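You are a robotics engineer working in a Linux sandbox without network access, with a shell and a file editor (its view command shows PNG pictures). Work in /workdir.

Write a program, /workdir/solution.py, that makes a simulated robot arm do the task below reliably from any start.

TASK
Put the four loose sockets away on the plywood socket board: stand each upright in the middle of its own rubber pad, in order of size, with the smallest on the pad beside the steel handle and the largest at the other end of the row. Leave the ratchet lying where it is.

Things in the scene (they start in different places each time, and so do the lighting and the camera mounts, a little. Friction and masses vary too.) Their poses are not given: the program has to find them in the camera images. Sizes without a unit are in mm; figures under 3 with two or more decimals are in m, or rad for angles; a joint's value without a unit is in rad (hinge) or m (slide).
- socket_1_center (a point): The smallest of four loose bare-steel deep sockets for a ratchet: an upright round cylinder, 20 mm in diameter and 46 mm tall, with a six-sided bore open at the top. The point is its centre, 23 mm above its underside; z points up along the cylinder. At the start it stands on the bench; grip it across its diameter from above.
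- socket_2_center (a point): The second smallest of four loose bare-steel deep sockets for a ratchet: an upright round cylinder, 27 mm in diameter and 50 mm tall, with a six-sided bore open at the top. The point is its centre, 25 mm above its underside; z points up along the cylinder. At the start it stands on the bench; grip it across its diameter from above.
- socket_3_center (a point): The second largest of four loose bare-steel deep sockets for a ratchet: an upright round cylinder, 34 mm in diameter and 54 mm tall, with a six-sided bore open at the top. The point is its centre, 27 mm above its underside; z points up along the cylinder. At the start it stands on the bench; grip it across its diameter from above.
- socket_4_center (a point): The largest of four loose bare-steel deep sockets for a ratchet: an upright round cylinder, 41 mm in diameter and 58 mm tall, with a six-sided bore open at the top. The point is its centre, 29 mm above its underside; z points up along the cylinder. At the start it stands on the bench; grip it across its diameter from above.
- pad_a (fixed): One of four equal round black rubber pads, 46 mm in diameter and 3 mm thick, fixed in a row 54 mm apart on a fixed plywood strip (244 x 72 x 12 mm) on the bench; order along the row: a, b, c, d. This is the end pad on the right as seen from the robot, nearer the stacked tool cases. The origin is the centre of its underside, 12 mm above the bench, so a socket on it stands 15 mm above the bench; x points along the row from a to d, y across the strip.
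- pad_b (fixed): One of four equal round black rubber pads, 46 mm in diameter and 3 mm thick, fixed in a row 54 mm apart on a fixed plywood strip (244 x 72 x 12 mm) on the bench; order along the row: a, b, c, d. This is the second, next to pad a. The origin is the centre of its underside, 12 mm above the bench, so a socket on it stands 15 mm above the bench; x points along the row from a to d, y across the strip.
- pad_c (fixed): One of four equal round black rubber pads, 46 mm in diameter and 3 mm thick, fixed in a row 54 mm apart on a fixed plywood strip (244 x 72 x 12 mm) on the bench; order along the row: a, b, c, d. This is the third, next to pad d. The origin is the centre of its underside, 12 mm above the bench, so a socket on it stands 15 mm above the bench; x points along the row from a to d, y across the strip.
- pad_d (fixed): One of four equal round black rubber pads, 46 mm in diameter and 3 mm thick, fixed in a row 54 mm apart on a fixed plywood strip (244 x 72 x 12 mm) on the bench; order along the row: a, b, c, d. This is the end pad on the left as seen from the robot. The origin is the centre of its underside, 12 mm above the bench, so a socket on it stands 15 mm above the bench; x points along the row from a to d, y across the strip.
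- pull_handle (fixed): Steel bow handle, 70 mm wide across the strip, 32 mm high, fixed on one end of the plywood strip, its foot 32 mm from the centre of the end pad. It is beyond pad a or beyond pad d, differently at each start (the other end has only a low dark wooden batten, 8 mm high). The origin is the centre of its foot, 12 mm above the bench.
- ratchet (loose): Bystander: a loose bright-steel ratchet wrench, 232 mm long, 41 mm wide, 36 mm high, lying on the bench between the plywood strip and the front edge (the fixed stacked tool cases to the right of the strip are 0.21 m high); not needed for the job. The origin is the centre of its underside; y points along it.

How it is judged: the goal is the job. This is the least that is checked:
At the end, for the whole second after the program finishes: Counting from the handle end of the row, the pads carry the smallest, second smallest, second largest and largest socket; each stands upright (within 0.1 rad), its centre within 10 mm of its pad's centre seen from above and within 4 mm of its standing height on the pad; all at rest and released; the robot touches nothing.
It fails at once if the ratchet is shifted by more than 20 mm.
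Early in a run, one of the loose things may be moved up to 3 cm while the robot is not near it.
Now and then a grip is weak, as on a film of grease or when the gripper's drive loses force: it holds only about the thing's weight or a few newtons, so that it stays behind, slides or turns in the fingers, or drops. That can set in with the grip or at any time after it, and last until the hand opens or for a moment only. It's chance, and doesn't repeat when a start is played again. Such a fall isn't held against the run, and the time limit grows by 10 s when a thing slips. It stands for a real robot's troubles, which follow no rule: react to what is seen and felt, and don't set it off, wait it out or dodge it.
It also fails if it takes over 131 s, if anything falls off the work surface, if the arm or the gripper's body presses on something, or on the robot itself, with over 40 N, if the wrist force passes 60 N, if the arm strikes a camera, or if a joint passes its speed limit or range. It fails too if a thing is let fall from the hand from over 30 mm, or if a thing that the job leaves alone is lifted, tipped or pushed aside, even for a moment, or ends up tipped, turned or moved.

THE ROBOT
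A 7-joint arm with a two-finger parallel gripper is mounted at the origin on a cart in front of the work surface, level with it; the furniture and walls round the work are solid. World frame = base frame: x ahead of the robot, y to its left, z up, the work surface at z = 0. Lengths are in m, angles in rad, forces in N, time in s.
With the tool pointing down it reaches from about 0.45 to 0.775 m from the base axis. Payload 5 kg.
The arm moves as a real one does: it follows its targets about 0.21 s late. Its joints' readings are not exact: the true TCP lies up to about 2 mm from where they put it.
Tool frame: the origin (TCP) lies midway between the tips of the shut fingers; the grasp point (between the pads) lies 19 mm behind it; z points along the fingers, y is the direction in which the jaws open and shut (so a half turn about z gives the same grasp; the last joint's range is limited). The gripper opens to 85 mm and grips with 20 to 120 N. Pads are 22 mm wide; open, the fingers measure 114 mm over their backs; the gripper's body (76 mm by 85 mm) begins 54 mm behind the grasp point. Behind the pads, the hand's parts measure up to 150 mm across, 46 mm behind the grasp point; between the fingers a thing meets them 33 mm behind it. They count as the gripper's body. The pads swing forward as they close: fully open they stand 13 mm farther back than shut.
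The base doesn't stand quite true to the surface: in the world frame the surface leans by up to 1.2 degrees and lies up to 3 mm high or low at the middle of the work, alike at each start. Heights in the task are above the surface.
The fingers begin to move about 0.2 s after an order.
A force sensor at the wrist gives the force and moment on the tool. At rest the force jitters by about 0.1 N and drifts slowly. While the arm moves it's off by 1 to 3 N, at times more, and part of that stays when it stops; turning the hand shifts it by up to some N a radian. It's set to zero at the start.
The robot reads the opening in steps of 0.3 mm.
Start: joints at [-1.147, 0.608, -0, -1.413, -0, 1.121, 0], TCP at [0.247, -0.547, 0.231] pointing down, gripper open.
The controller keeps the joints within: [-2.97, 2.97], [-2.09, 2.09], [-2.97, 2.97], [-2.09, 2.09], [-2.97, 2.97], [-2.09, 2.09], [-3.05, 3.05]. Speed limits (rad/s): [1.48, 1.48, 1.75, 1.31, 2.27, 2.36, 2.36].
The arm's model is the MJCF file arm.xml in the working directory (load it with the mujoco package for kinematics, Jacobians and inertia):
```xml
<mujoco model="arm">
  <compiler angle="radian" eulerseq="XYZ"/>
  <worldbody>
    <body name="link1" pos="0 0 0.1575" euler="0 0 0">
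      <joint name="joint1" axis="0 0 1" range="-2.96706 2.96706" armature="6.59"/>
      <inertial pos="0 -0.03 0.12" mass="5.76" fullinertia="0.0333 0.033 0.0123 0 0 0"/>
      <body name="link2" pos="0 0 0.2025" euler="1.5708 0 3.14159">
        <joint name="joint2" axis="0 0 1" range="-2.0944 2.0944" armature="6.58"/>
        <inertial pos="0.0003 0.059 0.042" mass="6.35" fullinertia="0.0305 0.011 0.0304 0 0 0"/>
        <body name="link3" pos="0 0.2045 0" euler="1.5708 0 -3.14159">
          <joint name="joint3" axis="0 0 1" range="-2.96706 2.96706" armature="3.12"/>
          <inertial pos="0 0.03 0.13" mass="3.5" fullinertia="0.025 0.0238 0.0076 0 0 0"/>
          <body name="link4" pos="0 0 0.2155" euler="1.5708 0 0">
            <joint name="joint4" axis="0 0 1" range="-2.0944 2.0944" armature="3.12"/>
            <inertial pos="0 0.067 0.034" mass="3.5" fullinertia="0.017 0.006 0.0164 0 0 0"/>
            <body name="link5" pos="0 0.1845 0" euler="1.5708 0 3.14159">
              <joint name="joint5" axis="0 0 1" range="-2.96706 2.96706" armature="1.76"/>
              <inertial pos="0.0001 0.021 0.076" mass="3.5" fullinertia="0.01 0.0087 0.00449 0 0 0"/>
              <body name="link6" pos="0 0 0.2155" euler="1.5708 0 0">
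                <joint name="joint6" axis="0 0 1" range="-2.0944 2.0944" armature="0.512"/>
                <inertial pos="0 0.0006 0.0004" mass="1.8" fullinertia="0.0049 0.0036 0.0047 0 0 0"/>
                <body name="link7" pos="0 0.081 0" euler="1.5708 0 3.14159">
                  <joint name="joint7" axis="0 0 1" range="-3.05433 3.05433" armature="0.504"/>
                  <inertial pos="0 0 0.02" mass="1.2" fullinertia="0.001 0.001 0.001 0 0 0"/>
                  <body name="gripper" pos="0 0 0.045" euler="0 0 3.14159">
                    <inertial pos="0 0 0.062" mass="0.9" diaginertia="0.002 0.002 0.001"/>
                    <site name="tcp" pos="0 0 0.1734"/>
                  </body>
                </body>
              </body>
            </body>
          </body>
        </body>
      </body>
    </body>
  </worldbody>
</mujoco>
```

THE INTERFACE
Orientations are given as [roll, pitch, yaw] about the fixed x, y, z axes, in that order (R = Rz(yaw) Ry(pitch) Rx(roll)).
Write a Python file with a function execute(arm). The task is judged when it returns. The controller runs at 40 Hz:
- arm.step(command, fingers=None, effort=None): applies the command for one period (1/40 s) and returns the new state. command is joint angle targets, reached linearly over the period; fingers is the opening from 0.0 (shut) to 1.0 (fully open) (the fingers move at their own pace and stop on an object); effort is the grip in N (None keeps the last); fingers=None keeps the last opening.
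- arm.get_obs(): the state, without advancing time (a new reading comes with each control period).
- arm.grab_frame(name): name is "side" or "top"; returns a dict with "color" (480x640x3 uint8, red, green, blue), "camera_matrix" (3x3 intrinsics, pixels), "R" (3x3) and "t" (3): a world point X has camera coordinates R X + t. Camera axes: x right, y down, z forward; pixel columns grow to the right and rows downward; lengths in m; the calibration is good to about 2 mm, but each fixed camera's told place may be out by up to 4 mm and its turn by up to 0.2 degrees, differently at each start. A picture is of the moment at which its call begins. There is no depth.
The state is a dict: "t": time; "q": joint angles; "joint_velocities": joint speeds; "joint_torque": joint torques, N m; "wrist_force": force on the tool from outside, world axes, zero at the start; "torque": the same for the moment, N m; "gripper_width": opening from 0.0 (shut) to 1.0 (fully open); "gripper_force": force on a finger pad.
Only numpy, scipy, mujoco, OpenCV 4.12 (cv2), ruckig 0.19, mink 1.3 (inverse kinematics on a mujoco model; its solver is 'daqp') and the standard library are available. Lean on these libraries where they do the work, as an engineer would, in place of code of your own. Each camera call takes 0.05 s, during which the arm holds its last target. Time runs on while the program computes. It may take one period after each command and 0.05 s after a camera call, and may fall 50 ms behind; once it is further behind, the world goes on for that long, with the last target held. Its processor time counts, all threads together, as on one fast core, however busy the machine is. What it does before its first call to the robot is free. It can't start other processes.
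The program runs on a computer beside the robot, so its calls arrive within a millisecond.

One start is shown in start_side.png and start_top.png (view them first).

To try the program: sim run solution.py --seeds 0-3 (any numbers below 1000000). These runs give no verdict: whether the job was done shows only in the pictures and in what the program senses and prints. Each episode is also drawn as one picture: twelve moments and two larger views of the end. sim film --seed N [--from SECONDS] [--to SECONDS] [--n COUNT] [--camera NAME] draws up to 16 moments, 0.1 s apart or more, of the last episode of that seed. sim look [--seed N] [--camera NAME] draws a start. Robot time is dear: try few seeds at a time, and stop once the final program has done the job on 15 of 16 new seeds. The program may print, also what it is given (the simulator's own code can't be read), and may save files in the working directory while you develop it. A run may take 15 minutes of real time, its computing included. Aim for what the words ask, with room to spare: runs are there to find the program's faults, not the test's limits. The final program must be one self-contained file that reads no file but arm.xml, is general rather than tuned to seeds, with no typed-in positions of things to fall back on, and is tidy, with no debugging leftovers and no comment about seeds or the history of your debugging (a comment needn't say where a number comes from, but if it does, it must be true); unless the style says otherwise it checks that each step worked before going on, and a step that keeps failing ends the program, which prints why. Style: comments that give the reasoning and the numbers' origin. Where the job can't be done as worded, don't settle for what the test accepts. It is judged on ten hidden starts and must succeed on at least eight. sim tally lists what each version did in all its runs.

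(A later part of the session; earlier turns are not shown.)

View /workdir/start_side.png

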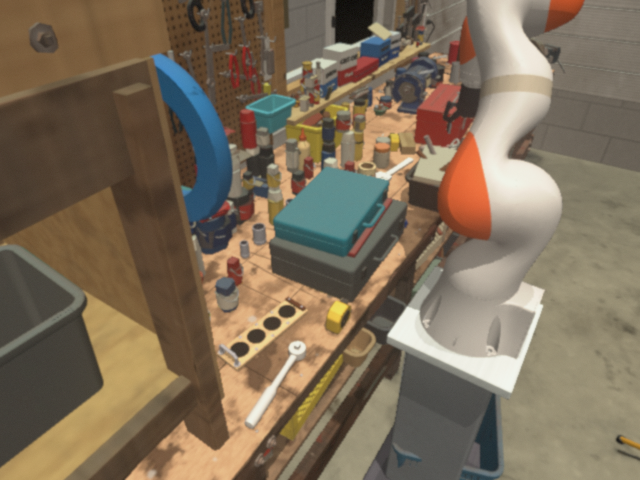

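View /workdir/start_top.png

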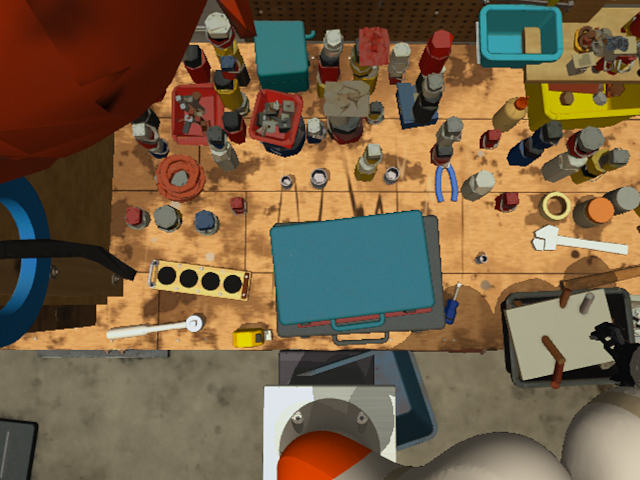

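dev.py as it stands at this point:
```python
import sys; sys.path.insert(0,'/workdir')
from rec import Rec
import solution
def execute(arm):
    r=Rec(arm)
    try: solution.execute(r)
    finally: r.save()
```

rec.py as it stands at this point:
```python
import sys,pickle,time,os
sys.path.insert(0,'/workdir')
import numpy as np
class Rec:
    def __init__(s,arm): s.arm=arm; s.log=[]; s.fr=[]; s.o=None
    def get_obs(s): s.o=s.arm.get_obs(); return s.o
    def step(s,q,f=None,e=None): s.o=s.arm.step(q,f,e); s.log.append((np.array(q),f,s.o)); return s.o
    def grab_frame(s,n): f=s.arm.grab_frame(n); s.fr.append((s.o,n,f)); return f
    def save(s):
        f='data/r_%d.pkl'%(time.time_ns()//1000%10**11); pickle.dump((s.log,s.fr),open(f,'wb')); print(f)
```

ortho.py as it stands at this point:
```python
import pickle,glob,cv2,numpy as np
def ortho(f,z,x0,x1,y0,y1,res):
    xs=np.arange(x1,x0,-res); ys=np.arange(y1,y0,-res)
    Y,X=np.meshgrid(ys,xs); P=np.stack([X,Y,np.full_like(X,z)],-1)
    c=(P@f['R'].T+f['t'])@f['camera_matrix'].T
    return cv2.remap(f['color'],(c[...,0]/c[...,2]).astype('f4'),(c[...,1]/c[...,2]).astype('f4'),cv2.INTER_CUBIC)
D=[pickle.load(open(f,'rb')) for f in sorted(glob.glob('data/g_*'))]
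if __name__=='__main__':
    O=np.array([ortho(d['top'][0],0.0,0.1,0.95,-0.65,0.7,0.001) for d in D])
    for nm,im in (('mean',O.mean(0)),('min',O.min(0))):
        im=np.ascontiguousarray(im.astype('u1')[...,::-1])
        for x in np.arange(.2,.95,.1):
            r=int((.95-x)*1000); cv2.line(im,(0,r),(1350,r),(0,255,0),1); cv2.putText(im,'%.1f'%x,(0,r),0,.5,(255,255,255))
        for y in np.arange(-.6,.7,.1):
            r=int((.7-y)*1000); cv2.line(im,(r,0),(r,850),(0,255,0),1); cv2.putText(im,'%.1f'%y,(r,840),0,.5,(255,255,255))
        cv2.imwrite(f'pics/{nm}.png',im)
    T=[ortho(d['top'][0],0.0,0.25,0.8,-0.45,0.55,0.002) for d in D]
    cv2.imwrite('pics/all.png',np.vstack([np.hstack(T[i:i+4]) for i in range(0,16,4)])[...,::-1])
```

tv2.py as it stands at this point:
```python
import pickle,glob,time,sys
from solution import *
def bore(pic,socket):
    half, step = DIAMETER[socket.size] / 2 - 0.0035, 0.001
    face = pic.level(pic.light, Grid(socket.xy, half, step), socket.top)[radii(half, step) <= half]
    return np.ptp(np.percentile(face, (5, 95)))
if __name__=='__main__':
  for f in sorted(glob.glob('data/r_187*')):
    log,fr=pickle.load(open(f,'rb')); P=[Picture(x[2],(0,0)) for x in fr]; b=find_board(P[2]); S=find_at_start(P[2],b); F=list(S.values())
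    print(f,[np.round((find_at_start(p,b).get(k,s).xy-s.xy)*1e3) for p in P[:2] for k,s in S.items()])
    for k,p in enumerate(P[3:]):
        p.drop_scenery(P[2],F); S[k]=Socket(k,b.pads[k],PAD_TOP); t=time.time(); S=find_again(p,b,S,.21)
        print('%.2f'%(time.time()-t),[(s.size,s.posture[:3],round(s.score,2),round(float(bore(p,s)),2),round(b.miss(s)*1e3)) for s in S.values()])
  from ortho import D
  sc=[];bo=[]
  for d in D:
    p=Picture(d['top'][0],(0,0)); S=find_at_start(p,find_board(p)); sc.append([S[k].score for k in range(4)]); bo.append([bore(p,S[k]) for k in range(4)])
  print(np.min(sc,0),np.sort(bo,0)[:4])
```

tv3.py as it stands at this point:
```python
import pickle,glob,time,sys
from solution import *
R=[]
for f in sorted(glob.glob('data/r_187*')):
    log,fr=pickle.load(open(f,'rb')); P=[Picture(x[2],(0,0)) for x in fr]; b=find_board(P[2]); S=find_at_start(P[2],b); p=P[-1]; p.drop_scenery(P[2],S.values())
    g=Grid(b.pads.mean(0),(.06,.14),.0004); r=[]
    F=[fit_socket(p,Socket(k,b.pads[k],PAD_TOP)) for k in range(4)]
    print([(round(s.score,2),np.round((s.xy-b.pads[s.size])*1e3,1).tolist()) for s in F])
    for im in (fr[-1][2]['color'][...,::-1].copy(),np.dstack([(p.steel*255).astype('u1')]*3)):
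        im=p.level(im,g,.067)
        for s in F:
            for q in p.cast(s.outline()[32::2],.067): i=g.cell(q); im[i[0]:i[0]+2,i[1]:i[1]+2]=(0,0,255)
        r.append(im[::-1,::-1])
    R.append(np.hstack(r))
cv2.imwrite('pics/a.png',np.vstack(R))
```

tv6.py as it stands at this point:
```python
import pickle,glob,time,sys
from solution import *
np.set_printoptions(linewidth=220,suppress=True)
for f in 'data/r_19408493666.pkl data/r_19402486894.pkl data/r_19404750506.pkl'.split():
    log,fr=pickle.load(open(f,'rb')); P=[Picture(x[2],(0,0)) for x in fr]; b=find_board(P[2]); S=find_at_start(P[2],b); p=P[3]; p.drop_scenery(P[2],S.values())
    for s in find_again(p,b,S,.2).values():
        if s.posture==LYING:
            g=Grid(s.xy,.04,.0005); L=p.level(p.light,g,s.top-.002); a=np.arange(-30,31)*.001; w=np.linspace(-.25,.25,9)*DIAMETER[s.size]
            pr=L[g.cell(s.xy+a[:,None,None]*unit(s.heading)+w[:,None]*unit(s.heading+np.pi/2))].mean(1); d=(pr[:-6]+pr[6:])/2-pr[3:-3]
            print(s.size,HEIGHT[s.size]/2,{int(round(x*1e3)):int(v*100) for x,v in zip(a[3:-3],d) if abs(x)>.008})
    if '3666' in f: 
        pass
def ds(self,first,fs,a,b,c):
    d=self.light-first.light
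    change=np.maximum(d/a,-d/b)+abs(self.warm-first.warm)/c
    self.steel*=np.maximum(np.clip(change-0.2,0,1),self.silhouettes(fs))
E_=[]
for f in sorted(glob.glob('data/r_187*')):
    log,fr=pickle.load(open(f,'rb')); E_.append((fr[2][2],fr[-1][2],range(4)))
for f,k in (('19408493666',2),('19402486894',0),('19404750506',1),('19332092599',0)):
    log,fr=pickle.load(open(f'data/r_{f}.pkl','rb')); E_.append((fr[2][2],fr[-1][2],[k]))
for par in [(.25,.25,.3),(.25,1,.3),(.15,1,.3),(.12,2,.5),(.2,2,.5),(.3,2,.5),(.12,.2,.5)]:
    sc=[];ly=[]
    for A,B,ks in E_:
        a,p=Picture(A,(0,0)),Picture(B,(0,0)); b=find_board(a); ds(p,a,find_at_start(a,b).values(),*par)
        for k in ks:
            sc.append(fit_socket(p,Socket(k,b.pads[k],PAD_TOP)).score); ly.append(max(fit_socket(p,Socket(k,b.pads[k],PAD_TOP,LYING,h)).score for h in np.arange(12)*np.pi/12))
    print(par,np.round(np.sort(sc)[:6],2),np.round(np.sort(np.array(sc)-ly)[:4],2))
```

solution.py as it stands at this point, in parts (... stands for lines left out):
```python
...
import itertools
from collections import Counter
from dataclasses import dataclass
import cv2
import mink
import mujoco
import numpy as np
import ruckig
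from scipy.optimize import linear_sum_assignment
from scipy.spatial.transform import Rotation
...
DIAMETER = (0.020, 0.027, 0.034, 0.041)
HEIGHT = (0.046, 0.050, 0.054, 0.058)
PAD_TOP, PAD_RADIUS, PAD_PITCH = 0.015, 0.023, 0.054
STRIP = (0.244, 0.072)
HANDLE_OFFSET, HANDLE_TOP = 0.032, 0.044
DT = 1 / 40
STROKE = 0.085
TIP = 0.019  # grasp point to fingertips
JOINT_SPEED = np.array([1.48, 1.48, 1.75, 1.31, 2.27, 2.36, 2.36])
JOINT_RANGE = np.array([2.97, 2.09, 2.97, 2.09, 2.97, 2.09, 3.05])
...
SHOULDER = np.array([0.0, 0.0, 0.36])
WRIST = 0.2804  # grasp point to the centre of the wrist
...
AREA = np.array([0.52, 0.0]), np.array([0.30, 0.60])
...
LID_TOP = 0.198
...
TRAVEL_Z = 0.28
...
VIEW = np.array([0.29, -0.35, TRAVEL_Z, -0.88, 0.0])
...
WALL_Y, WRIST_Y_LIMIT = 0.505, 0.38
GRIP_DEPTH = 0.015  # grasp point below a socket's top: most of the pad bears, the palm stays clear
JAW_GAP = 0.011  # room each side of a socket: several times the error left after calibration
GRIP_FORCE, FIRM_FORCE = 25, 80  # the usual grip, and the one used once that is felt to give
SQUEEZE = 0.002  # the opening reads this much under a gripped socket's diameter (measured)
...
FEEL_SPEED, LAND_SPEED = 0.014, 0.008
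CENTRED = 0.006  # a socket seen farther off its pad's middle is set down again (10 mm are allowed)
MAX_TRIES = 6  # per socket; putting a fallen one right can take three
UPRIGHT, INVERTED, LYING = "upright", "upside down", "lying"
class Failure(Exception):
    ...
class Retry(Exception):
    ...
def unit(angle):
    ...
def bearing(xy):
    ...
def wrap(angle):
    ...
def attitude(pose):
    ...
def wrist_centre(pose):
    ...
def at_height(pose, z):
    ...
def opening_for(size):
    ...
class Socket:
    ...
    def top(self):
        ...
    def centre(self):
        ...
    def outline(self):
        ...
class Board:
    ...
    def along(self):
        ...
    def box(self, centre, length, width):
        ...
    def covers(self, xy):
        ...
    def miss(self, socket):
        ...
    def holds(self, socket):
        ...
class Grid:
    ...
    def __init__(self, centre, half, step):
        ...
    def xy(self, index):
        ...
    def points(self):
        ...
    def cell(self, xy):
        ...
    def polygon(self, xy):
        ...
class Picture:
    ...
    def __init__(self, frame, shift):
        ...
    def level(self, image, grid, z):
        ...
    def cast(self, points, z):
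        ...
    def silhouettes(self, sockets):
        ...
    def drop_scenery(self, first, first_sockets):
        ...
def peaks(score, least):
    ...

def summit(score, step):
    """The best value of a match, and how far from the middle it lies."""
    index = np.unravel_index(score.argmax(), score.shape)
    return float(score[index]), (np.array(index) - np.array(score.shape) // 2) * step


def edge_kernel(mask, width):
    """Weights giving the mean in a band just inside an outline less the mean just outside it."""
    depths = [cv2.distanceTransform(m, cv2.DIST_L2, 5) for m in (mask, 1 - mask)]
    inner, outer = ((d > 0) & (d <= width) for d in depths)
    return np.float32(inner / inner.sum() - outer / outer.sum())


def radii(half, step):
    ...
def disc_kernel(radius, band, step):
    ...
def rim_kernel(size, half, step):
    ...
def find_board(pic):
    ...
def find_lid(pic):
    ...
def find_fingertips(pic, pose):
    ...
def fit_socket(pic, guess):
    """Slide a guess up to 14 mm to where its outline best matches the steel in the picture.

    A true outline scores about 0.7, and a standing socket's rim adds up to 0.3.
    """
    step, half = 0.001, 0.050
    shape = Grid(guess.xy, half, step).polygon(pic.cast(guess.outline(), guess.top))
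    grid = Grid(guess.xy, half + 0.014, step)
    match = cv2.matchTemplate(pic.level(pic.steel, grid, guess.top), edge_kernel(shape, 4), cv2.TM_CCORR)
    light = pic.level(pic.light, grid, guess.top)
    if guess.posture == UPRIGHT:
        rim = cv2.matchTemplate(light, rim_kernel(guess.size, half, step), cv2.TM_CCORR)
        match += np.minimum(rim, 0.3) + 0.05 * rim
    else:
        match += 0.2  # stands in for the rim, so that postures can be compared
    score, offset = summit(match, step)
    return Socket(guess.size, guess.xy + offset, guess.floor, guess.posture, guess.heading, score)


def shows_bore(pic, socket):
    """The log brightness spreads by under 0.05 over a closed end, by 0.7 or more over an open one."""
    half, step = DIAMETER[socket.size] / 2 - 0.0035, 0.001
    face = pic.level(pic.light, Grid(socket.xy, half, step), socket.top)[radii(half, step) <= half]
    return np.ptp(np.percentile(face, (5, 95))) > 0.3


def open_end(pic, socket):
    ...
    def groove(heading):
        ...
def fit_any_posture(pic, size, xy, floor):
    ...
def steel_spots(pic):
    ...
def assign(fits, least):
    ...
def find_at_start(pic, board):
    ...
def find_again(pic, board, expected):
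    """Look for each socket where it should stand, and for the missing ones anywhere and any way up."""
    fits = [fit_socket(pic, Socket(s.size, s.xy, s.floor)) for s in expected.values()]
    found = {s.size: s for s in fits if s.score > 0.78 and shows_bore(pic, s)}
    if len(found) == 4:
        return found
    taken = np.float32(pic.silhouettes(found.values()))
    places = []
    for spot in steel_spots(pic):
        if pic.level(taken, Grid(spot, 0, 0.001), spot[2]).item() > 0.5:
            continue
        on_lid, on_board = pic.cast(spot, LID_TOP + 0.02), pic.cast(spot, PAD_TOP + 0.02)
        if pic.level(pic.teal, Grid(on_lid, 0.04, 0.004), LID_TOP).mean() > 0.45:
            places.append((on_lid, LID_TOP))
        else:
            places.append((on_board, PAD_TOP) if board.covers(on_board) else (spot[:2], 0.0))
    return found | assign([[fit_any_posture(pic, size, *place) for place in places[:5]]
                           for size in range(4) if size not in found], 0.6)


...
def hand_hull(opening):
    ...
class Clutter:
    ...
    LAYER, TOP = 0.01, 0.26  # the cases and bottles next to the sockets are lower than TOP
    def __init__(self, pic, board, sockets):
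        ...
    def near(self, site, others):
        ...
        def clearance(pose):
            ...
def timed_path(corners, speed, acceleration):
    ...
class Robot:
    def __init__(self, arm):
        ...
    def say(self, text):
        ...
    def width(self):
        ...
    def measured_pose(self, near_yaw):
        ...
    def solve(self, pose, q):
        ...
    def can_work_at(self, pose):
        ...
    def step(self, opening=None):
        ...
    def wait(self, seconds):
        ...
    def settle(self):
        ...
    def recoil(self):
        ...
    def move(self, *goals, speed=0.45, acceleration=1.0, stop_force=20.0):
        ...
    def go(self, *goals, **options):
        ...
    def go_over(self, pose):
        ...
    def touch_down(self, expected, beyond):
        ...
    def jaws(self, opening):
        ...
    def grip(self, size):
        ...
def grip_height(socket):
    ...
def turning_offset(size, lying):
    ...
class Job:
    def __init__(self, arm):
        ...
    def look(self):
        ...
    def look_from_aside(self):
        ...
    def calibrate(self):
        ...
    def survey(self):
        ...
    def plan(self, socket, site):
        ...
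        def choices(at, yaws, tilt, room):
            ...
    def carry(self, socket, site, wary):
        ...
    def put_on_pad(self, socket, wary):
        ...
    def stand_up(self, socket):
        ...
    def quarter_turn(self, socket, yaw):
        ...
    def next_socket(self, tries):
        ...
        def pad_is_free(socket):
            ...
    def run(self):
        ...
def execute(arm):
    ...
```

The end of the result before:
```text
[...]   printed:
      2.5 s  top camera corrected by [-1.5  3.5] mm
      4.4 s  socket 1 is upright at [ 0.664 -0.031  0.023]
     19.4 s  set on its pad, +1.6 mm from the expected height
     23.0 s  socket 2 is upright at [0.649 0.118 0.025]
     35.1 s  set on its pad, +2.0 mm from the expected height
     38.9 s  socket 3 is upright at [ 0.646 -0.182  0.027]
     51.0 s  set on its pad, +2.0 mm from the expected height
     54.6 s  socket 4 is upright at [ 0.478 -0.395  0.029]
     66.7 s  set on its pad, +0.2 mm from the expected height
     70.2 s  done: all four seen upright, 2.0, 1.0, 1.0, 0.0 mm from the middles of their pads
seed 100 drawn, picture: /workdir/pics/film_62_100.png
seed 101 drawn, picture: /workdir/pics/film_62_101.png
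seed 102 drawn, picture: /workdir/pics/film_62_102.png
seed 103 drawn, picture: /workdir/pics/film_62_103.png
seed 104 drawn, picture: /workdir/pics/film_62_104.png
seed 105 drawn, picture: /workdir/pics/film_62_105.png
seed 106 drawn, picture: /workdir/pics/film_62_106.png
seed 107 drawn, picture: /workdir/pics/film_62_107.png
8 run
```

```bash
cd /workdir; sim run dev.py --seeds 106 | tail -8; sim run solution.py --seeds 108-115 | grep -v "upright at"
```

View /workdir/pics/film_62_106.png

```text
     39.5 s  socket 3 is upright at [ 0.465 -0.406  0.027]
     51.8 s  set on its pad, -0.0 mm from the expected height
     55.4 s  socket 4 is upright at [0.661 0.14  0.029]
     67.4 s  set on its pad, +2.1 mm from the expected height
     71.1 s  done: all four seen upright, 2.2, 1.0, 4.1, 3.2 mm from the middles of their pads
    data/r_20239225988.pkl
seed 106 drawn, picture: /workdir/pics/film_63_106.png
1 run
seed 108: ran (71.08 s, 0.17 s of it while the program computed)
  peaks (forces smoothed over 0.04 s; joint_speed as a share of its limit): {'wrist_N': 22.74, 'joint_speed': 0.72}
  printed:
      2.5 s  top camera corrected by [-1.5  3.5] mm
     18.7 s  set on its pad, +2.3 mm from the expected height
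     34.2 s  set on its pad, -0.2 mm from the expected height
     50.1 s  set on its pad, +2.0 mm from the expected height
     66.0 s  set on its pad, +2.1 mm from the expected height
     69.7 s  done: all four seen upright, 2.2, 2.2, 2.0, 1.0 mm from the middles of their pads
seed 109: ran (72.02 s, 0.22 s of it while the program computed)
  peaks (forces smoothed over 0.04 s; joint_speed as a share of its limit): {'wrist_N': 19.9, 'joint_speed': 0.68}
  printed:
      2.5 s  top camera corrected by [1.5 6.5] mm
     19.4 s  set on its pad, +2.2 mm from the expected height
     35.3 s  set on its pad, +0.2 mm from the expected height
     51.1 s  set on its pad, +2.2 mm from the expected height
     66.9 s  set on its pad, +2.3 mm from the expected height
     70.7 s  done: all four seen upright, 2.0, 2.0, 2.2, 1.4 mm from the middles of their pads
seed 110: ran (72.02 s, 0.17 s of it while the program computed)
  peaks (forces smoothed over 0.04 s; joint_speed as a share of its limit): {'wrist_N': 21.8, 'joint_speed': 0.72}
  printed:
      2.5 s  top camera corrected by [5. 1.] mm
     19.2 s  set on its pad, +2.0 mm from the expected height
     34.9 s  set on its pad, +2.3 mm from the expected height
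     51.0 s  set on its pad, -0.0 mm from the expected height
     67.0 s  set on its pad, +2.1 mm from the expected height
     70.7 s  done: all four seen upright, 2.0, 1.4, 2.2, 2.0 mm from the middles of their pads
seed 111: ran (71.6 s, 0.15 s of it while the program computed)
  peaks (forces smoothed over 0.04 s; joint_speed as a share of its limit): {'wrist_N': 24.44, 'joint_speed': 0.7}
  printed:
      2.5 s  top camera corrected by [-1.   3.5] mm
     18.2 s  the grip is giving: squeezing harder
     19.6 s  set on its pad, -5.0 mm from the expected height
     31.8 s  the grip is giving: squeezing harder
     35.0 s  set on its pad, +6.7 mm from the expected height
     50.8 s  set on its pad, +0.2 mm from the expected height
     66.8 s  set on its pad, +3.0 mm from the expected height
     70.2 s  done: all four seen upright, 1.4, 1.4, 2.2, 1.4 mm from the middles of their pads
seed 112: ran (80.75 s, 0.28 s of it while the program computed)
  peaks (forces smoothed over 0.04 s; joint_speed as a share of its limit): {'wrist_N': 24.08, 'joint_speed': 0.71}
  printed:
      2.6 s  top camera corrected by [-2.  -2.5] mm
     19.2 s  set on its pad, +2.0 mm from the expected height
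     35.1 s  set on its pad, +2.2 mm from the expected height
     50.9 s  set on its pad, +2.6 mm from the expected height
     58.5 s  the grip is giving: squeezing harder
     59.5 s  socket 4: the socket slipped out of the fingers
     75.8 s  set on its pad, +1.0 mm from the expected height
     79.4 s  done: all four seen upright, 4.1, 2.8, 3.2, 2.2 mm from the middles of their pads
seed 113: ran (71.9 s, 0.35 s of it while the program computed)
  peaks (forces smoothed over 0.04 s; joint_speed as a share of its limit): {'wrist_N': 24.77, 'joint_speed': 0.69}
  printed:
      2.6 s  top camera corrected by [-5. -0.] mm
     19.1 s  set on its pad, +2.4 mm from the expected height
     35.1 s  set on its pad, +2.2 mm from the expected height
     51.1 s  set on its pad, +0.6 mm from the expected height
     67.1 s  set on its pad, +2.6 mm from the expected height
     70.5 s  done: all four seen upright, 3.0, 1.0, 1.0, 1.0 mm from the middles of their pads
seed 114: ran (71.43 s, 0.28 s of it while the program computed)
  peaks (forces smoothed over 0.04 s; joint_speed as a share of its limit): {'wrist_N': 28.11, 'joint_speed': 0.72}
  printed:
      2.5 s  top camera corrected by [6. 4.] mm
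     19.2 s  set on its pad, +2.2 mm from the expected height
     35.3 s  set on its pad, +0.0 mm from the expected height
     51.1 s  set on its pad, +2.2 mm from the expected height
     66.6 s  set on its pad, +2.0 mm from the expected height
     70.1 s  done: all four seen upright, 1.4, 1.0, 4.0, 1.0 mm from the middles of their pads
seed 115: stopped at 151.01 s: out of time (151.01 s, 1.74 s of it while the program computed)
  peaks (forces smoothed over 0.04 s; joint_speed as a share of its limit): {'wrist_N': 31.62, 'joint_speed': 0.71}
  printed:
      2.5 s  top camera corrected by [0.5 1.5] mm
     19.0 s  set on its pad, +0.2 mm from the expected height
     30.2 s  the grip is giving: squeezing harder
     33.9 s  set on its pad, +12.7 mm from the expected height
     43.5 s  the grip is giving: squeezing harder
     44.5 s  socket 2: the socket slipped out of the fingers
     62.8 s  set on its pad, +2.1 mm from the expected height
     75.8 s  socket 1: the jaws closed to 25 mm
     88.9 s  socket 1: the jaws closed to 25 mm
    101.8 s  socket 1: the jaws closed to 25 mm
    114.8 s  socket 1: the jaws closed to 25 mm
    132.3 s  set on its pad, +2.0 mm from the expected height
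    149.9 s  set on its pad, +2.3 mm from the expected height
seed 108 drawn, picture: /workdir/pics/film_71_108.png
seed 109 drawn, picture: /workdir/pics/film_71_109.png
seed 110 drawn, picture: /workdir/pics/film_71_110.png
seed 111 drawn, picture: /workdir/pics/film_71_111.png
seed 112 drawn, picture: /workdir/pics/film_71_112.png
seed 113 drawn, picture: /workdir/pics/film_71_113.png
seed 114 drawn, picture: /workdir/pics/film_71_114.png
seed 115 drawn, picture: /workdir/pics/film_71_115.png
8 run
```

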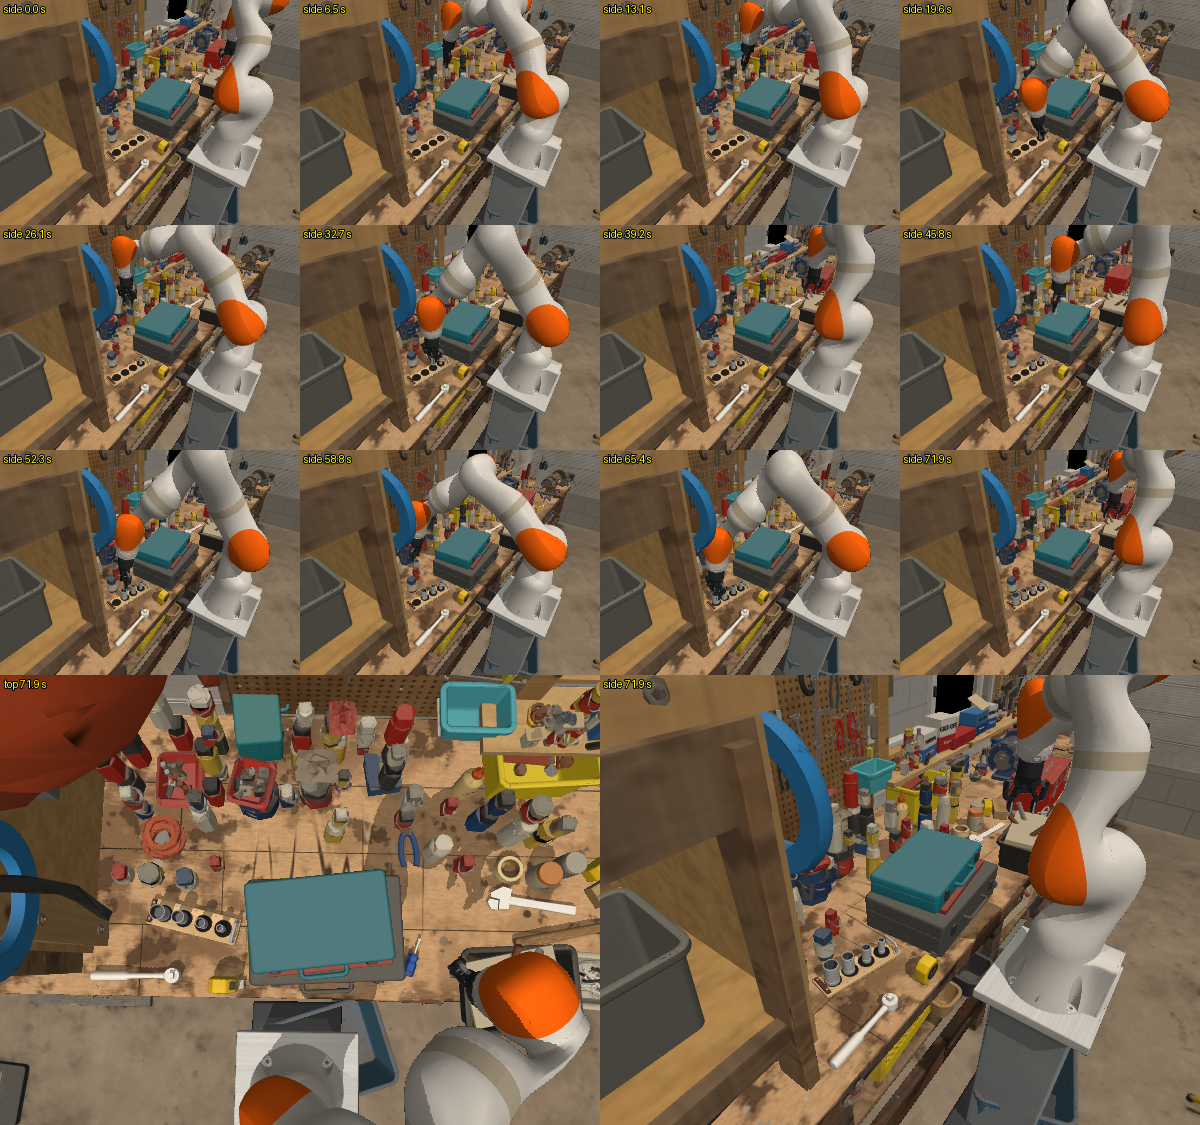

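View /workdir/pics/film_71_115.png

```bash
cd /workdir; for a in "32 66" "66 82"; do set -- $a; sim film --seed 115 --from $1 --to $2 --n 16; done; sim film --seed 115 --from 37 --to 66 --n 6 --camera top
```

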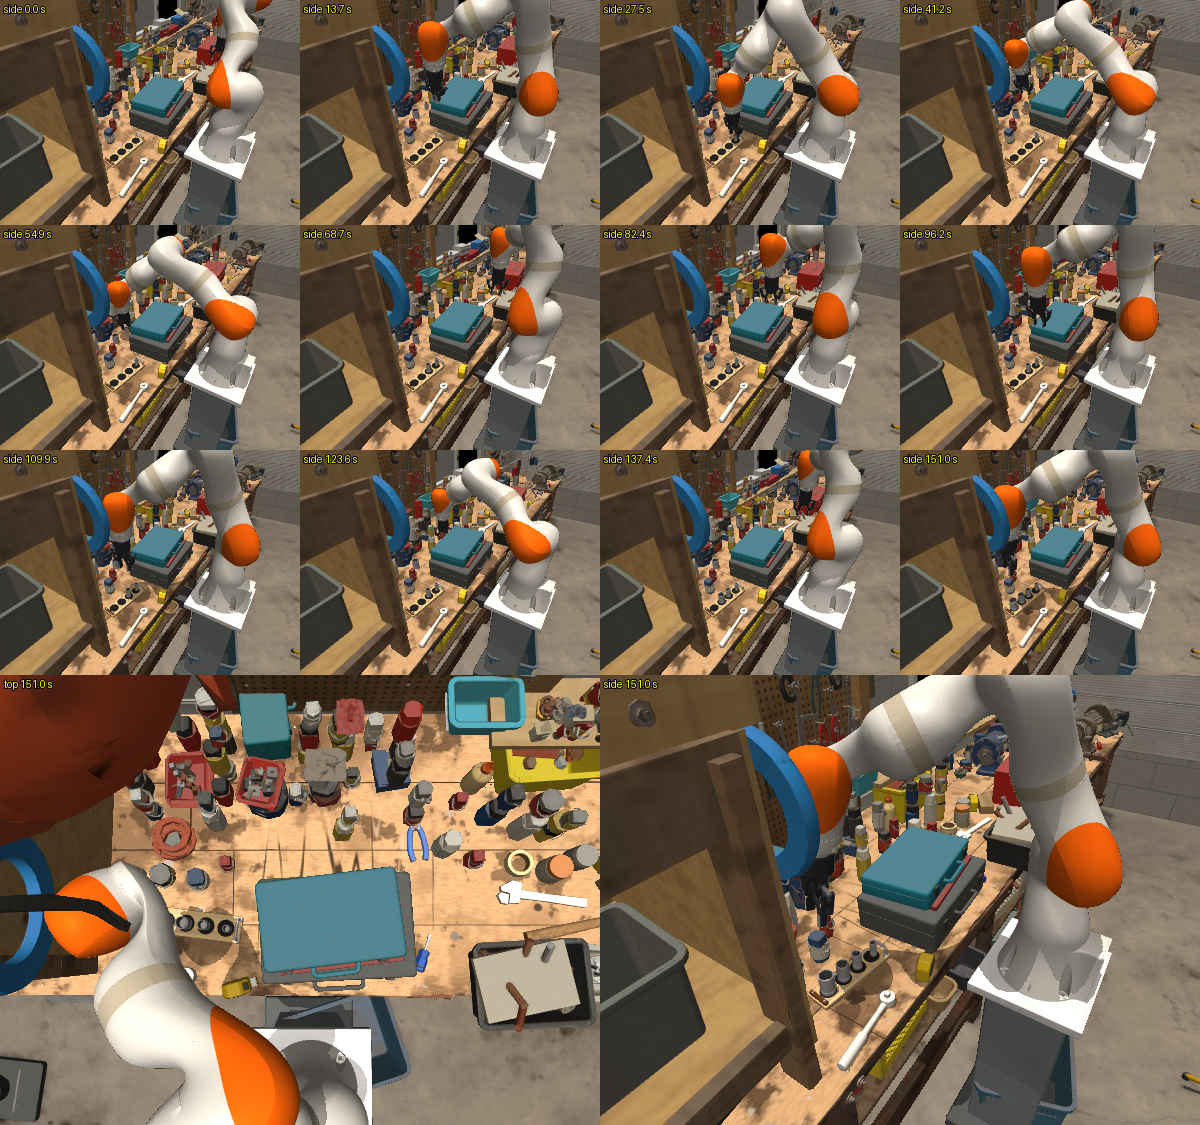

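```text
picture: /workdir/pics/part_2_115.png
picture: /workdir/pics/part_3_115.png
picture: /workdir/pics/part_4_115.png
```

```bash
cd /workdir; cat > dev2.py <<'E'
import sys; sys.path.insert(0,'/workdir')
from rec import Rec
import solution as S
class J(S.Job):
    def next_socket(s,tries):
        print({k:(v.posture,S.np.round((v.xy-s.board.pads[k])*1e3).tolist(),round(v.score,2)) for k,v in s.sockets.items()})
        return next((s.sockets[k] for k in (0,1) if not tries[k]),None)
def execute(arm):
    r=Rec(arm); S.cv2.setNumThreads(1)
    try: J(r).run()
    except S.Failure: pass
    finally: r.save()
E
sim run dev2.py --seeds 115 | tee o.txt; f=$(grep -o 'data/r_.*' o.txt); sed -e "s#sorted(glob.glob('data/r_187\*'))#['$f']#" tv3.py > tv3b.py; python tv3b.py
```

View /workdir/pics/a.png

```text
seed 115: ran (41.25 s, 0.55 s of it while the program computed)
  peaks (forces smoothed over 0.04 s; joint_speed as a share of its limit): {'wrist_N': 21.47, 'joint_speed': 0.71}
  printed:
      2.5 s  top camera corrected by [0.5 1.5] mm
    {0: ('upright', [75.0, -618.0], 0.99), 1: ('upright', [238.0, -281.0], 0.99), 2: ('upright', [225.0, -532.0], 0.98), 3: ('upright', [224.0, -276.0], 0.99)}
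      4.4 s  socket 1 is upright at [ 0.489 -0.391  0.023]
     19.1 s  set on its pad, +0.2 mm from the expected height
    {1: ('upright', [238.0, -281.0], 0.99), 2: ('upright', [225.0, -532.0], 0.99), 3: ('upright', [224.0, -276.0], 0.99), 0: ('upright', [2.0, 8.0], 0.63)}
     22.6 s  socket 2 is upright at [ 0.659 -0.001  0.025]
     34.7 s  set on its pad, +2.1 mm from the expected height
    {2: ('upright', [225.0, -532.0], 0.98), 3: ('upright', [224.0, -276.0], 0.99), 0: ('upright', [9.0, 59.0], 0.74)}
    data/r_20736014854.pkl
seed 115 drawn, picture: /workdir/pics/film_72_115.png
1 run
[(0.63, [2.0, 8.0]), (0.67, [-1.0, 1.0]), (0.27, [-7.0, -5.0]), (0.32, [-4.0, -12.0])]
```

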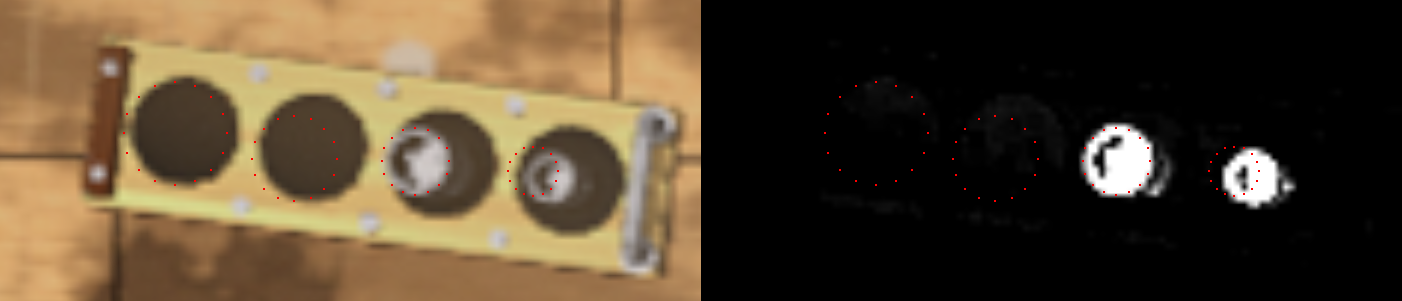

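```bash
cd /workdir; cp solution.py v2.py; python - <<'E'
s=open('solution.py').read()
def rep(a,b):
    global s
    assert s.count(a)==1,(s.count(a),a); s=s.replace(a,b)
a=s.index("    step, half = 0.001, 0.050\n"); b=s.index("    score, offset = summit(match, step)")
s=s[:a]+'''    step, half = 0.001, 0.050
    shape = Grid(guess.xy, half, step).polygon(pic.cast(guess.outline(), guess.top))
    if guess.floor == PAD_TOP and guess.posture != LYING:
        # In some lights its side looks just like the pad, so only its top face can be relied on.
        face = np.uint8(radii(half, step) <= DIAMETER[guess.size] / 2)
        kernel = edge_kernel(face, 4, ignore=shape > face)
    else:
        kernel = edge_kernel(shape, 4)
    grid = Grid(guess.xy, half + 0.014, step)
    steel = pic.level(pic.steel, grid, guess.top)
    match = cv2.matchTemplate(steel, kernel, cv2.TM_CCORR)
    if guess.posture == UPRIGHT:
        # All but the steel is darkened, or the pale plywood round a pad would pass for a rim.
        light = pic.level(pic.light, grid, guess.top)
        light = steel * (light - light.min())
        rim = cv2.matchTemplate(light, rim_kernel(guess.size, half, step), cv2.TM_CCORR)
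        match += np.minimum(rim, 0.3) + 0.05 * rim
    else:
        match += 0.2  # stands in for the rim, so that postures can be compared
'''+s[b:]
rep("def edge_kernel(mask, width):","def edge_kernel(mask, width, ignore=False):")
rep("((d > 0) & (d <= width) for d in depths)","((d > 0) & (d <= width) & np.logical_not(ignore) for d in depths)")
open('solution.py','w').write(s)
E
cat > tv9.py <<'E'
import pickle,glob,sys,importlib
import numpy as np
from ortho import D
from tv2 import bore
E_=[]
for f in sorted(glob.glob('data/r_187*')): log,fr=pickle.load(open(f,'rb')); E_.append((fr[2][2],fr[-1][2],range(4)))
for f,k in (('19408493666',[2]),('19402486894',[0]),('19404750506',[1]),('19332092599',[0]),('19687917726',[0]),('19661072480',[1]),('19855340791',[1]),('19845228736',[2]),('19857457421',[2]),('20239225988',range(4)),('20736014854',[0,1])):
    log,fr=pickle.load(open(f'data/r_{f}.pkl','rb')); E_.append((fr[2][2],fr[-1][2],k))
for mod in ('v2','solution'):
    M=importlib.import_module(mod); print(mod); out=[]
    for A,B,ks in E_:
        a,p=M.Picture(A,(0,0)),M.Picture(B,(0,0)); b=M.find_board(a); p.drop_scenery(a,M.find_at_start(a,b).values())
        for k in ks:
            s=M.fit_socket(p,M.Socket(k,b.pads[k],.015)); wrong=max(M.fit_socket(p,M.Socket(j,b.pads[k],.015)).score for j in range(4) if j!=k)
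            out.append((k,s.score,wrong,max(M.fit_socket(p,M.Socket(k,b.pads[k],.015,M.LYING,h)).score for h in np.arange(12)*np.pi/12),bore(p,s),*(s.xy-b.pads[k])*1e3))
    out=np.array(out); np.set_printoptions(suppress=True,linewidth=200); print(np.round(out[np.argsort(out[:,1])][:8],2)); print('margin',np.sort(out[:,1]-out[:,2])[:3]); print(np.round(out[:,5:].T))
    sc=[];xy=[];fa=[]
    for d in D:
        p=M.Picture(d['top'][0],(0,0)); b=M.find_board(p); S=M.find_at_start(p,b); sc.append([S[k].score for k in range(4)]); xy.append([S[k].xy for k in range(4)])
        fa.append(max(M.fit_socket(p,M.Socket(k,q[:2],0.)).score for q in M.steel_spots(p)[:26] if not b.covers(q[:2]) and min(np.linalg.norm(q[:2]-s.xy) for s in S.values())>.04 for k in range(4)))
    print('start min',np.min(sc,0),'false max',max(fa))
    if mod=='v2': xy0=np.array(xy)
    else: d=(np.array(xy)-xy0).reshape(-1,2)*1e3; print('shift',d.mean(0),abs(d).max(0))
E
python tv9.py
```

```text
v2
[[ 0.    0.63  0.4   0.51  0.56  2.    8.  ]
 [ 1.    0.67  0.75  0.48  1.13 -1.    1.  ]
 [ 0.    0.8   0.53  0.56  1.12  0.    3.  ]
 [ 0.    0.84  0.49  0.54  1.43 -2.    2.  ]
 [ 0.    0.87  0.48  0.55  1.25  1.    6.  ]
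 [ 1.    0.89  0.62  0.58  1.6  -2.   -1.  ]
 [ 0.    0.92  0.51  0.56  1.97 -1.    0.  ]
 [ 2.    0.95  0.59  0.57  1.35  1.    4.  ]]
margin [-0.07825941  0.22330967  0.27297282]
[[-1. -1. -2. -2.  0. -1.  0.  0.  1. -1.  0.  0.  1. -1.  1.  0.  0. -1. -2. -2. -1.  0. -2. -2. -1. -1. -1.  1. -1.  2. -1.]
 [ 4.  3.  1.  0.  3.  0.  0.  4.  5.  2.  2.  3.  6.  1.  5.  3. -1.  0. -1.  2.  0.  0.  1.  0. -2.  2.  0.  4.  3.  8.  1.]]
start min [0.93363953 0.95297813 0.96005982 0.85386455] false max 0.6414446830749512
solution
[[ 0.    0.76  0.34  0.56  1.12  1.    3.  ]
 [ 0.    0.82  0.41  0.54  1.43 -2.    2.  ]
 [ 0.    0.84  0.32  0.55  1.27  1.    5.  ]
 [ 0.    0.86  0.4   0.51  0.96  0.    2.  ]
 [ 3.    0.87  0.72  0.51  1.72 -2.   -1.  ]
 [ 2.    0.88  0.68  0.55  1.66 -1.   -1.  ]
 [ 2.    0.89  0.73  0.52  1.81  1.    4.  ]
 [ 3.    0.9   0.91  0.55  2.09  0.    2.  ]]
margin [-0.00246763  0.10407233  0.14691639]
[[-1. -1. -2. -2.  1. -1. -1.  0.  1.  0.  0.  0.  1. -1.  1.  0.  0. -1. -1. -2. -1.  0. -2. -2. -1. -1. -1.  1. -1.  0. -1.]
 [ 4.  3.  0. -1.  3. -1. -1.  4.  5.  1.  1.  2.  5.  1.  4.  2. -2.  0. -1.  2.  0.  0.  1. -1. -2.  3.  0.  4.  3.  2.  1.]]
start min [0.80379283 0.79790801 0.82238746 0.77150196] false max 0.6302816867828369
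shift [-0.46875   0.265625] [2. 2.]
```

```bash
cd /workdir; python - <<'E'
s=open('solution.py').read()
def rep(a,b):
    global s
    assert s.count(a)==1,(s.count(a),a); s=s.replace(a,b)
a=s.index("    step, half = 0.001, 0.050\n"); b=s.index("    score, offset = summit(match, step)")
s=s[:a]+'''    step, half = 0.001, 0.050
    grid = Grid(guess.xy, half + 0.014, step)
    steel, light = (pic.level(image, grid, guess.top) for image in (pic.steel, pic.light))
    shape = Grid(guess.xy, half, step).polygon(pic.cast(guess.outline(), guess.top))
    if guess.floor == PAD_TOP and guess.posture != LYING:
        # In some lights its side looks just like the pad, so only its top face can be relied on.
        face = np.uint8(radii(half, step) <= DIAMETER[guess.size] / 2)
        kernel = edge_kernel(face, 4, ignore=shape > face)
        light = steel * (light - light.min())  # or the pale plywood round a pad would pass for a rim
    else:
        kernel = edge_kernel(shape, 4)
    match = cv2.matchTemplate(steel, kernel, cv2.TM_CCORR)
    if guess.posture == UPRIGHT:
        rim = cv2.matchTemplate(light, rim_kernel(guess.size, half, step), cv2.TM_CCORR)
        match += np.minimum(rim, 0.3) + 0.05 * rim
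    else:
        match += 0.2  # stands in for the rim, so that postures can be compared
'''+s[b:]
rep("if s.score > 0.78 and shows_bore","if s.score > 0.68 and shows_bore")
rep("(5, 95))) > 0.3","(5, 95))) > 0.45")
open('solution.py','w').write(s)
E
python tv9.py | tail -14; cat > tv10.py <<'E'
import pickle
from solution import *
from tv2 import bore
for f in '19408493666 19402486894 19404750506 19646452462 19687917726 19855340791 19857457421 20736014854'.split():
    log,fr=pickle.load(open(f'data/r_{f}.pkl','rb')); P=[Picture(x[2],(0,0)) for x in fr]; b=find_board(P[2]); S=find_at_start(P[2],b); F=list(S.values()); seen=set()
    for p in P[3:]:
        p.drop_scenery(P[2],F); S=find_again(p,b,S)
        for s in S.values():
            if s.posture!=UPRIGHT and s.posture not in seen:
                seen.add(s.posture); xy=p.cast(s.centre,PAD_TOP+s.centre[2]-s.floor)
                u=[fit_socket(p,Socket(s.size,xy+o*unit(s.heading),PAD_TOP)) for o in (-.015,0,.015)]
                print(f,s.size,s.posture,round(s.score,2),'as upright on a pad',[(round(v.score,2),round(float(bore(p,v)),2)) for v in u],fit_any_posture(p,s.size,xy,PAD_TOP).posture)
    print('   end',[(k,s.posture,round(b.miss(s)*1e3)) for k,s in sorted(S.items())])
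E
python tv10.py
```

```text
solution
[[ 0.    0.76  0.34  0.56  1.12  1.    3.  ]
 [ 0.    0.82  0.41  0.54  1.43 -2.    2.  ]
 [ 0.    0.84  0.32  0.55  1.27  1.    5.  ]
 [ 0.    0.86  0.4   0.51  0.96  0.    2.  ]
 [ 3.    0.87  0.72  0.51  1.72 -2.   -1.  ]
 [ 2.    0.88  0.68  0.55  1.66 -1.   -1.  ]
 [ 2.    0.89  0.73  0.52  1.81  1.    4.  ]
 [ 3.    0.9   0.91  0.55  2.09  0.    2.  ]]
margin [-0.00246763  0.10407233  0.14691639]
[[-1. -1. -2. -2.  1. -1. -1.  0.  1.  0.  0.  0.  1. -1.  1.  0.  0. -1. -1. -2. -1.  0. -2. -2. -1. -1. -1.  1. -1.  0. -1.]
 [ 4.  3.  0. -1.  3. -1. -1.  4.  5.  1.  1.  2.  5.  1.  4.  2. -2.  0. -1.  2.  0.  0.  1. -1. -2.  3.  0.  4.  3.  2.  1.]]
start min [0.93363953 0.95297813 0.96005982 0.85386455] false max 0.6414446830749512
shift [0. 0.] [0. 0.]
19408493666 2 lying 0.91 as upright on a pad [(0.42, 0.11), (0.37, 0.19), (0.42, 0.14)] lying
19408493666 2 upside down 0.95 as upright on a pad [(0.35, 0.02), (0.37, 0.02), (0.38, 0.02)] upside down
   end [(0, 'upright', 580), (1, 'upright', 706), (2, 'upright', 2), (3, 'upright', 282)]
19402486894 0 lying 0.83 as upright on a pad [(0.33, 0.13), (0.37, 0.07), (0.36, 0.07)] upside down
19402486894 0 upside down 0.9 as upright on a pad [(0.4, 0.01), (0.55, 0.34), (0.55, 0.34)] upside down
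   end [(0, 'upright', 1), (1, 'upright', 345), (2, 'upright', 533), (3, 'upright', 356)]
19404750506 1 lying 0.97 as upright on a pad [(0.45, 0.17), (0.44, 0.17), (0.39, 0.39)] lying
19404750506 1 upside down 0.96 as upright on a pad [(0.35, 0.02), (0.4, 0.01), (0.41, 0.01)] upside down
   end [(0, 'upright', 314), (1, 'upright', 2), (2, 'upright', 701), (3, 'upright', 595)]
19646452462 1 lying 0.73 as upright on a pad [(0.42, 0.28), (0.4, 0.23), (0.4, 0.91)] upside down
   end [(0, 'upright', 587), (1, 'lying', 64), (2, 'upright', 660), (3, 'upright', 309)]
19687917726 0 lying 0.88 as upright on a pad [(0.49, 0.4), (0.38, 0.16), (0.28, 0.16)] upside down
   end [(0, 'upright', 1), (1, 'upright', 382), (2, 'upright', 731), (3, 'upright', 351)]
19855340791 1 lying 0.94 as upright on a pad [(0.39, 0.46), (0.39, 0.54), (0.17, 0.61)] upright
   end [(0, 'upright', 302), (1, 'upright', 2), (2, 'upright', 529), (3, 'upright', 325)]
19857457421 2 lying 0.93 as upright on a pad [(0.34, 0.68), (0.29, 0.34), (0.12, 0.32)] upside down
   end [(0, 'upright', 327), (1, 'upright', 530), (2, 'upright', 2), (3, 'upright', 317)]
   end [(0, 'upright', 2), (1, 'upright', 1), (2, 'upright', 578), (3, 'upright', 356)]
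```

```bash
cd /workdir; sed -i 's/if guess.floor == PAD_TOP and guess.posture != LYING:/if guess.floor == PAD_TOP and guess.posture == UPRIGHT:/' solution.py; python tv10.py | grep -v end | awk '{print $1,$2,$3,$NF}'; sim run solution.py --seeds 115 | grep -v "upright at"; sim run solution.py --seeds 200-207 | grep -v "upright at"
```

```text
19408493666 2 lying lying
19408493666 2 upside down
19402486894 0 lying lying
19402486894 0 upside down
19404750506 1 lying lying
19404750506 1 upside down
19646452462 1 lying lying
19687917726 0 lying lying
19855340791 1 lying lying
19857457421 2 lying lying
seed 115: ran (71.73 s, 0.3 s of it while the program computed)
  peaks (forces smoothed over 0.04 s; joint_speed as a share of its limit): {'wrist_N': 17.46, 'joint_speed': 0.71}
  printed:
      2.5 s  top camera corrected by [0.5 1.5] mm
     11.8 s  the grip is giving: squeezing harder
     19.4 s  set on its pad, -5.0 mm from the expected height
     35.0 s  set on its pad, +2.2 mm from the expected height
     50.9 s  set on its pad, +2.0 mm from the expected height
     66.7 s  set on its pad, +2.3 mm from the expected height
     70.4 s  done: all four seen upright, 2.0, 1.4, 1.4, 1.0 mm from the middles of their pads
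seed 115 drawn, picture: /workdir/pics/film_73_115.png
1 run
seed 200: ran (140.04 s, 0.44 s of it while the program computed)
  peaks (forces smoothed over 0.04 s; joint_speed as a share of its limit): {'wrist_N': 38.41, 'joint_speed': 0.76}
  printed:
      2.5 s  top camera corrected by [1.5 5. ] mm
     10.9 s  the grip is giving: squeezing harder
     19.1 s  set on its pad, -5.0 mm from the expected height
     34.8 s  set on its pad, +2.4 mm from the expected height
     50.3 s  set on its pad, +2.2 mm from the expected height
     67.6 s  set on its pad, +2.3 mm from the expected height
     80.9 s  socket 3: the jaws closed to 39 mm
     94.1 s  socket 3: the jaws closed to 39 mm
    107.1 s  socket 3: the jaws closed to 39 mm
    120.1 s  socket 3: the jaws closed to 39 mm
    133.4 s  socket 3: the jaws closed to 39 mm
    Giving up: socket 3 is not on its pad after 6 tries: the jaws closed to 39 mm
seed 201: ran (72.19 s, 0.34 s of it while the program computed)
  peaks (forces smoothed over 0.04 s; joint_speed as a share of its limit): {'wrist_N': 20.94, 'joint_speed': 0.7}
  printed:
      2.5 s  top camera corrected by [-0.5 -1. ] mm
     19.5 s  set on its pad, +2.1 mm from the expected height
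     35.0 s  set on its pad, +1.9 mm from the expected height
     50.7 s  set on its pad, +2.0 mm from the expected height
     67.1 s  set on its pad, -0.0 mm from the expected height
     70.8 s  done: all four seen upright, 1.0, 1.0, 2.2, 1.4 mm from the middles of their pads
seed 202: ran (71.89 s, 0.19 s of it while the program computed)
  peaks (forces smoothed over 0.04 s; joint_speed as a share of its limit): {'wrist_N': 19.44, 'joint_speed': 0.7}
  printed:
      2.5 s  top camera corrected by [-4.  3.] mm
     19.4 s  set on its pad, +2.4 mm from the expected height
     34.9 s  set on its pad, +2.2 mm from the expected height
     51.4 s  set on its pad, +0.2 mm from the expected height
     66.8 s  set on its pad, +5.4 mm from the expected height
     70.5 s  done: all four seen upright, 4.6, 1.0, 3.2, 3.0 mm from the middles of their pads
seed 203: ran (73.28 s, 0.2 s of it while the program computed)
  peaks (forces smoothed over 0.04 s; joint_speed as a share of its limit): {'wrist_N': 21.77, 'joint_speed': 0.74}
  printed:
      2.6 s  top camera corrected by [ 0.5 -3.5] mm
     20.1 s  set on its pad, +2.2 mm from the expected height
     35.7 s  set on its pad, +2.2 mm from the expected height
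     52.2 s  set on its pad, +0.2 mm from the expected height
     68.0 s  set on its pad, +2.0 mm from the expected height
     71.9 s  done: all four seen upright, 3.2, 1.0, 3.2, 2.0 mm from the middles of their pads
seed 204: ran (73.43 s, 0.33 s of it while the program computed)
  peaks (forces smoothed over 0.04 s; joint_speed as a share of its limit): {'wrist_N': 17.24, 'joint_speed': 0.74}
  printed:
      2.5 s  top camera corrected by [-4.  2.] mm
     14.4 s  the grip is giving: squeezing harder
     20.1 s  set on its pad, -5.0 mm from the expected height
     36.1 s  set on its pad, +2.4 mm from the expected height
     51.8 s  set on its pad, +2.4 mm from the expected height
     68.3 s  set on its pad, +0.3 mm from the expected height
     72.1 s  done: all four seen upright, 1.0, 0.0, 1.0, 2.2 mm from the middles of their pads
seed 205: ran (71.5 s, 0.2 s of it while the program computed)
  peaks (forces smoothed over 0.04 s; joint_speed as a share of its limit): {'wrist_N': 18.99, 'joint_speed': 0.74}
  printed:
      2.5 s  top camera corrected by [-0.5 -0. ] mm
     19.4 s  set on its pad, +2.5 mm from the expected height
     35.1 s  set on its pad, -0.2 mm from the expected height
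     50.6 s  set on its pad, +2.2 mm from the expected height
     66.2 s  set on its pad, +2.0 mm from the expected height
     70.2 s  done: all four seen upright, 2.2, 2.0, 2.0, 2.2 mm from the middles of their pads
seed 206: ran (70.73 s, 0.15 s of it while the program computed)
  peaks (forces smoothed over 0.04 s; joint_speed as a share of its limit): {'wrist_N': 25.67, 'joint_speed': 0.69}
  printed:
      2.5 s  top camera corrected by [0.5 3. ] mm
     18.9 s  set on its pad, +1.6 mm from the expected height
     34.9 s  set on its pad, +2.0 mm from the expected height
     50.3 s  set on its pad, +6.0 mm from the expected height
     65.9 s  set on its pad, +0.2 mm from the expected height
     69.4 s  done: all four seen upright, 1.4, 1.0, 1.4, 1.4 mm from the middles of their pads
seed 207: ran (71.82 s, 0.39 s of it while the program computed)
  peaks (forces smoothed over 0.04 s; joint_speed as a share of its limit): {'wrist_N': 16.82, 'joint_speed': 0.73}
  printed:
      2.5 s  top camera corrected by [1. 2.] mm
     19.0 s  set on its pad, +2.2 mm from the expected height
     29.3 s  the grip is giving: squeezing harder
     34.4 s  set on its pad, +6.2 mm from the expected height
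     50.2 s  set on its pad, +0.2 mm from the expected height
     67.0 s  set on its pad, +3.2 mm from the expected height
     70.5 s  done: all four seen upright, 2.8, 2.8, 3.2, 3.2 mm from the middles of their pads
seed 200 drawn, picture: /workdir/pics/film_81_200.png
seed 201 drawn, picture: /workdir/pics/film_81_201.png
seed 202 drawn, picture: /workdir/pics/film_81_202.png
seed 203 drawn, picture: /workdir/pics/film_81_203.png
seed 204 drawn, picture: /workdir/pics/film_81_204.png
seed 205 drawn, picture: /workdir/pics/film_81_205.png
seed 206 drawn, picture: /workdir/pics/film_81_206.png
seed 207 drawn, picture: /workdir/pics/film_81_207.png
8 run
```

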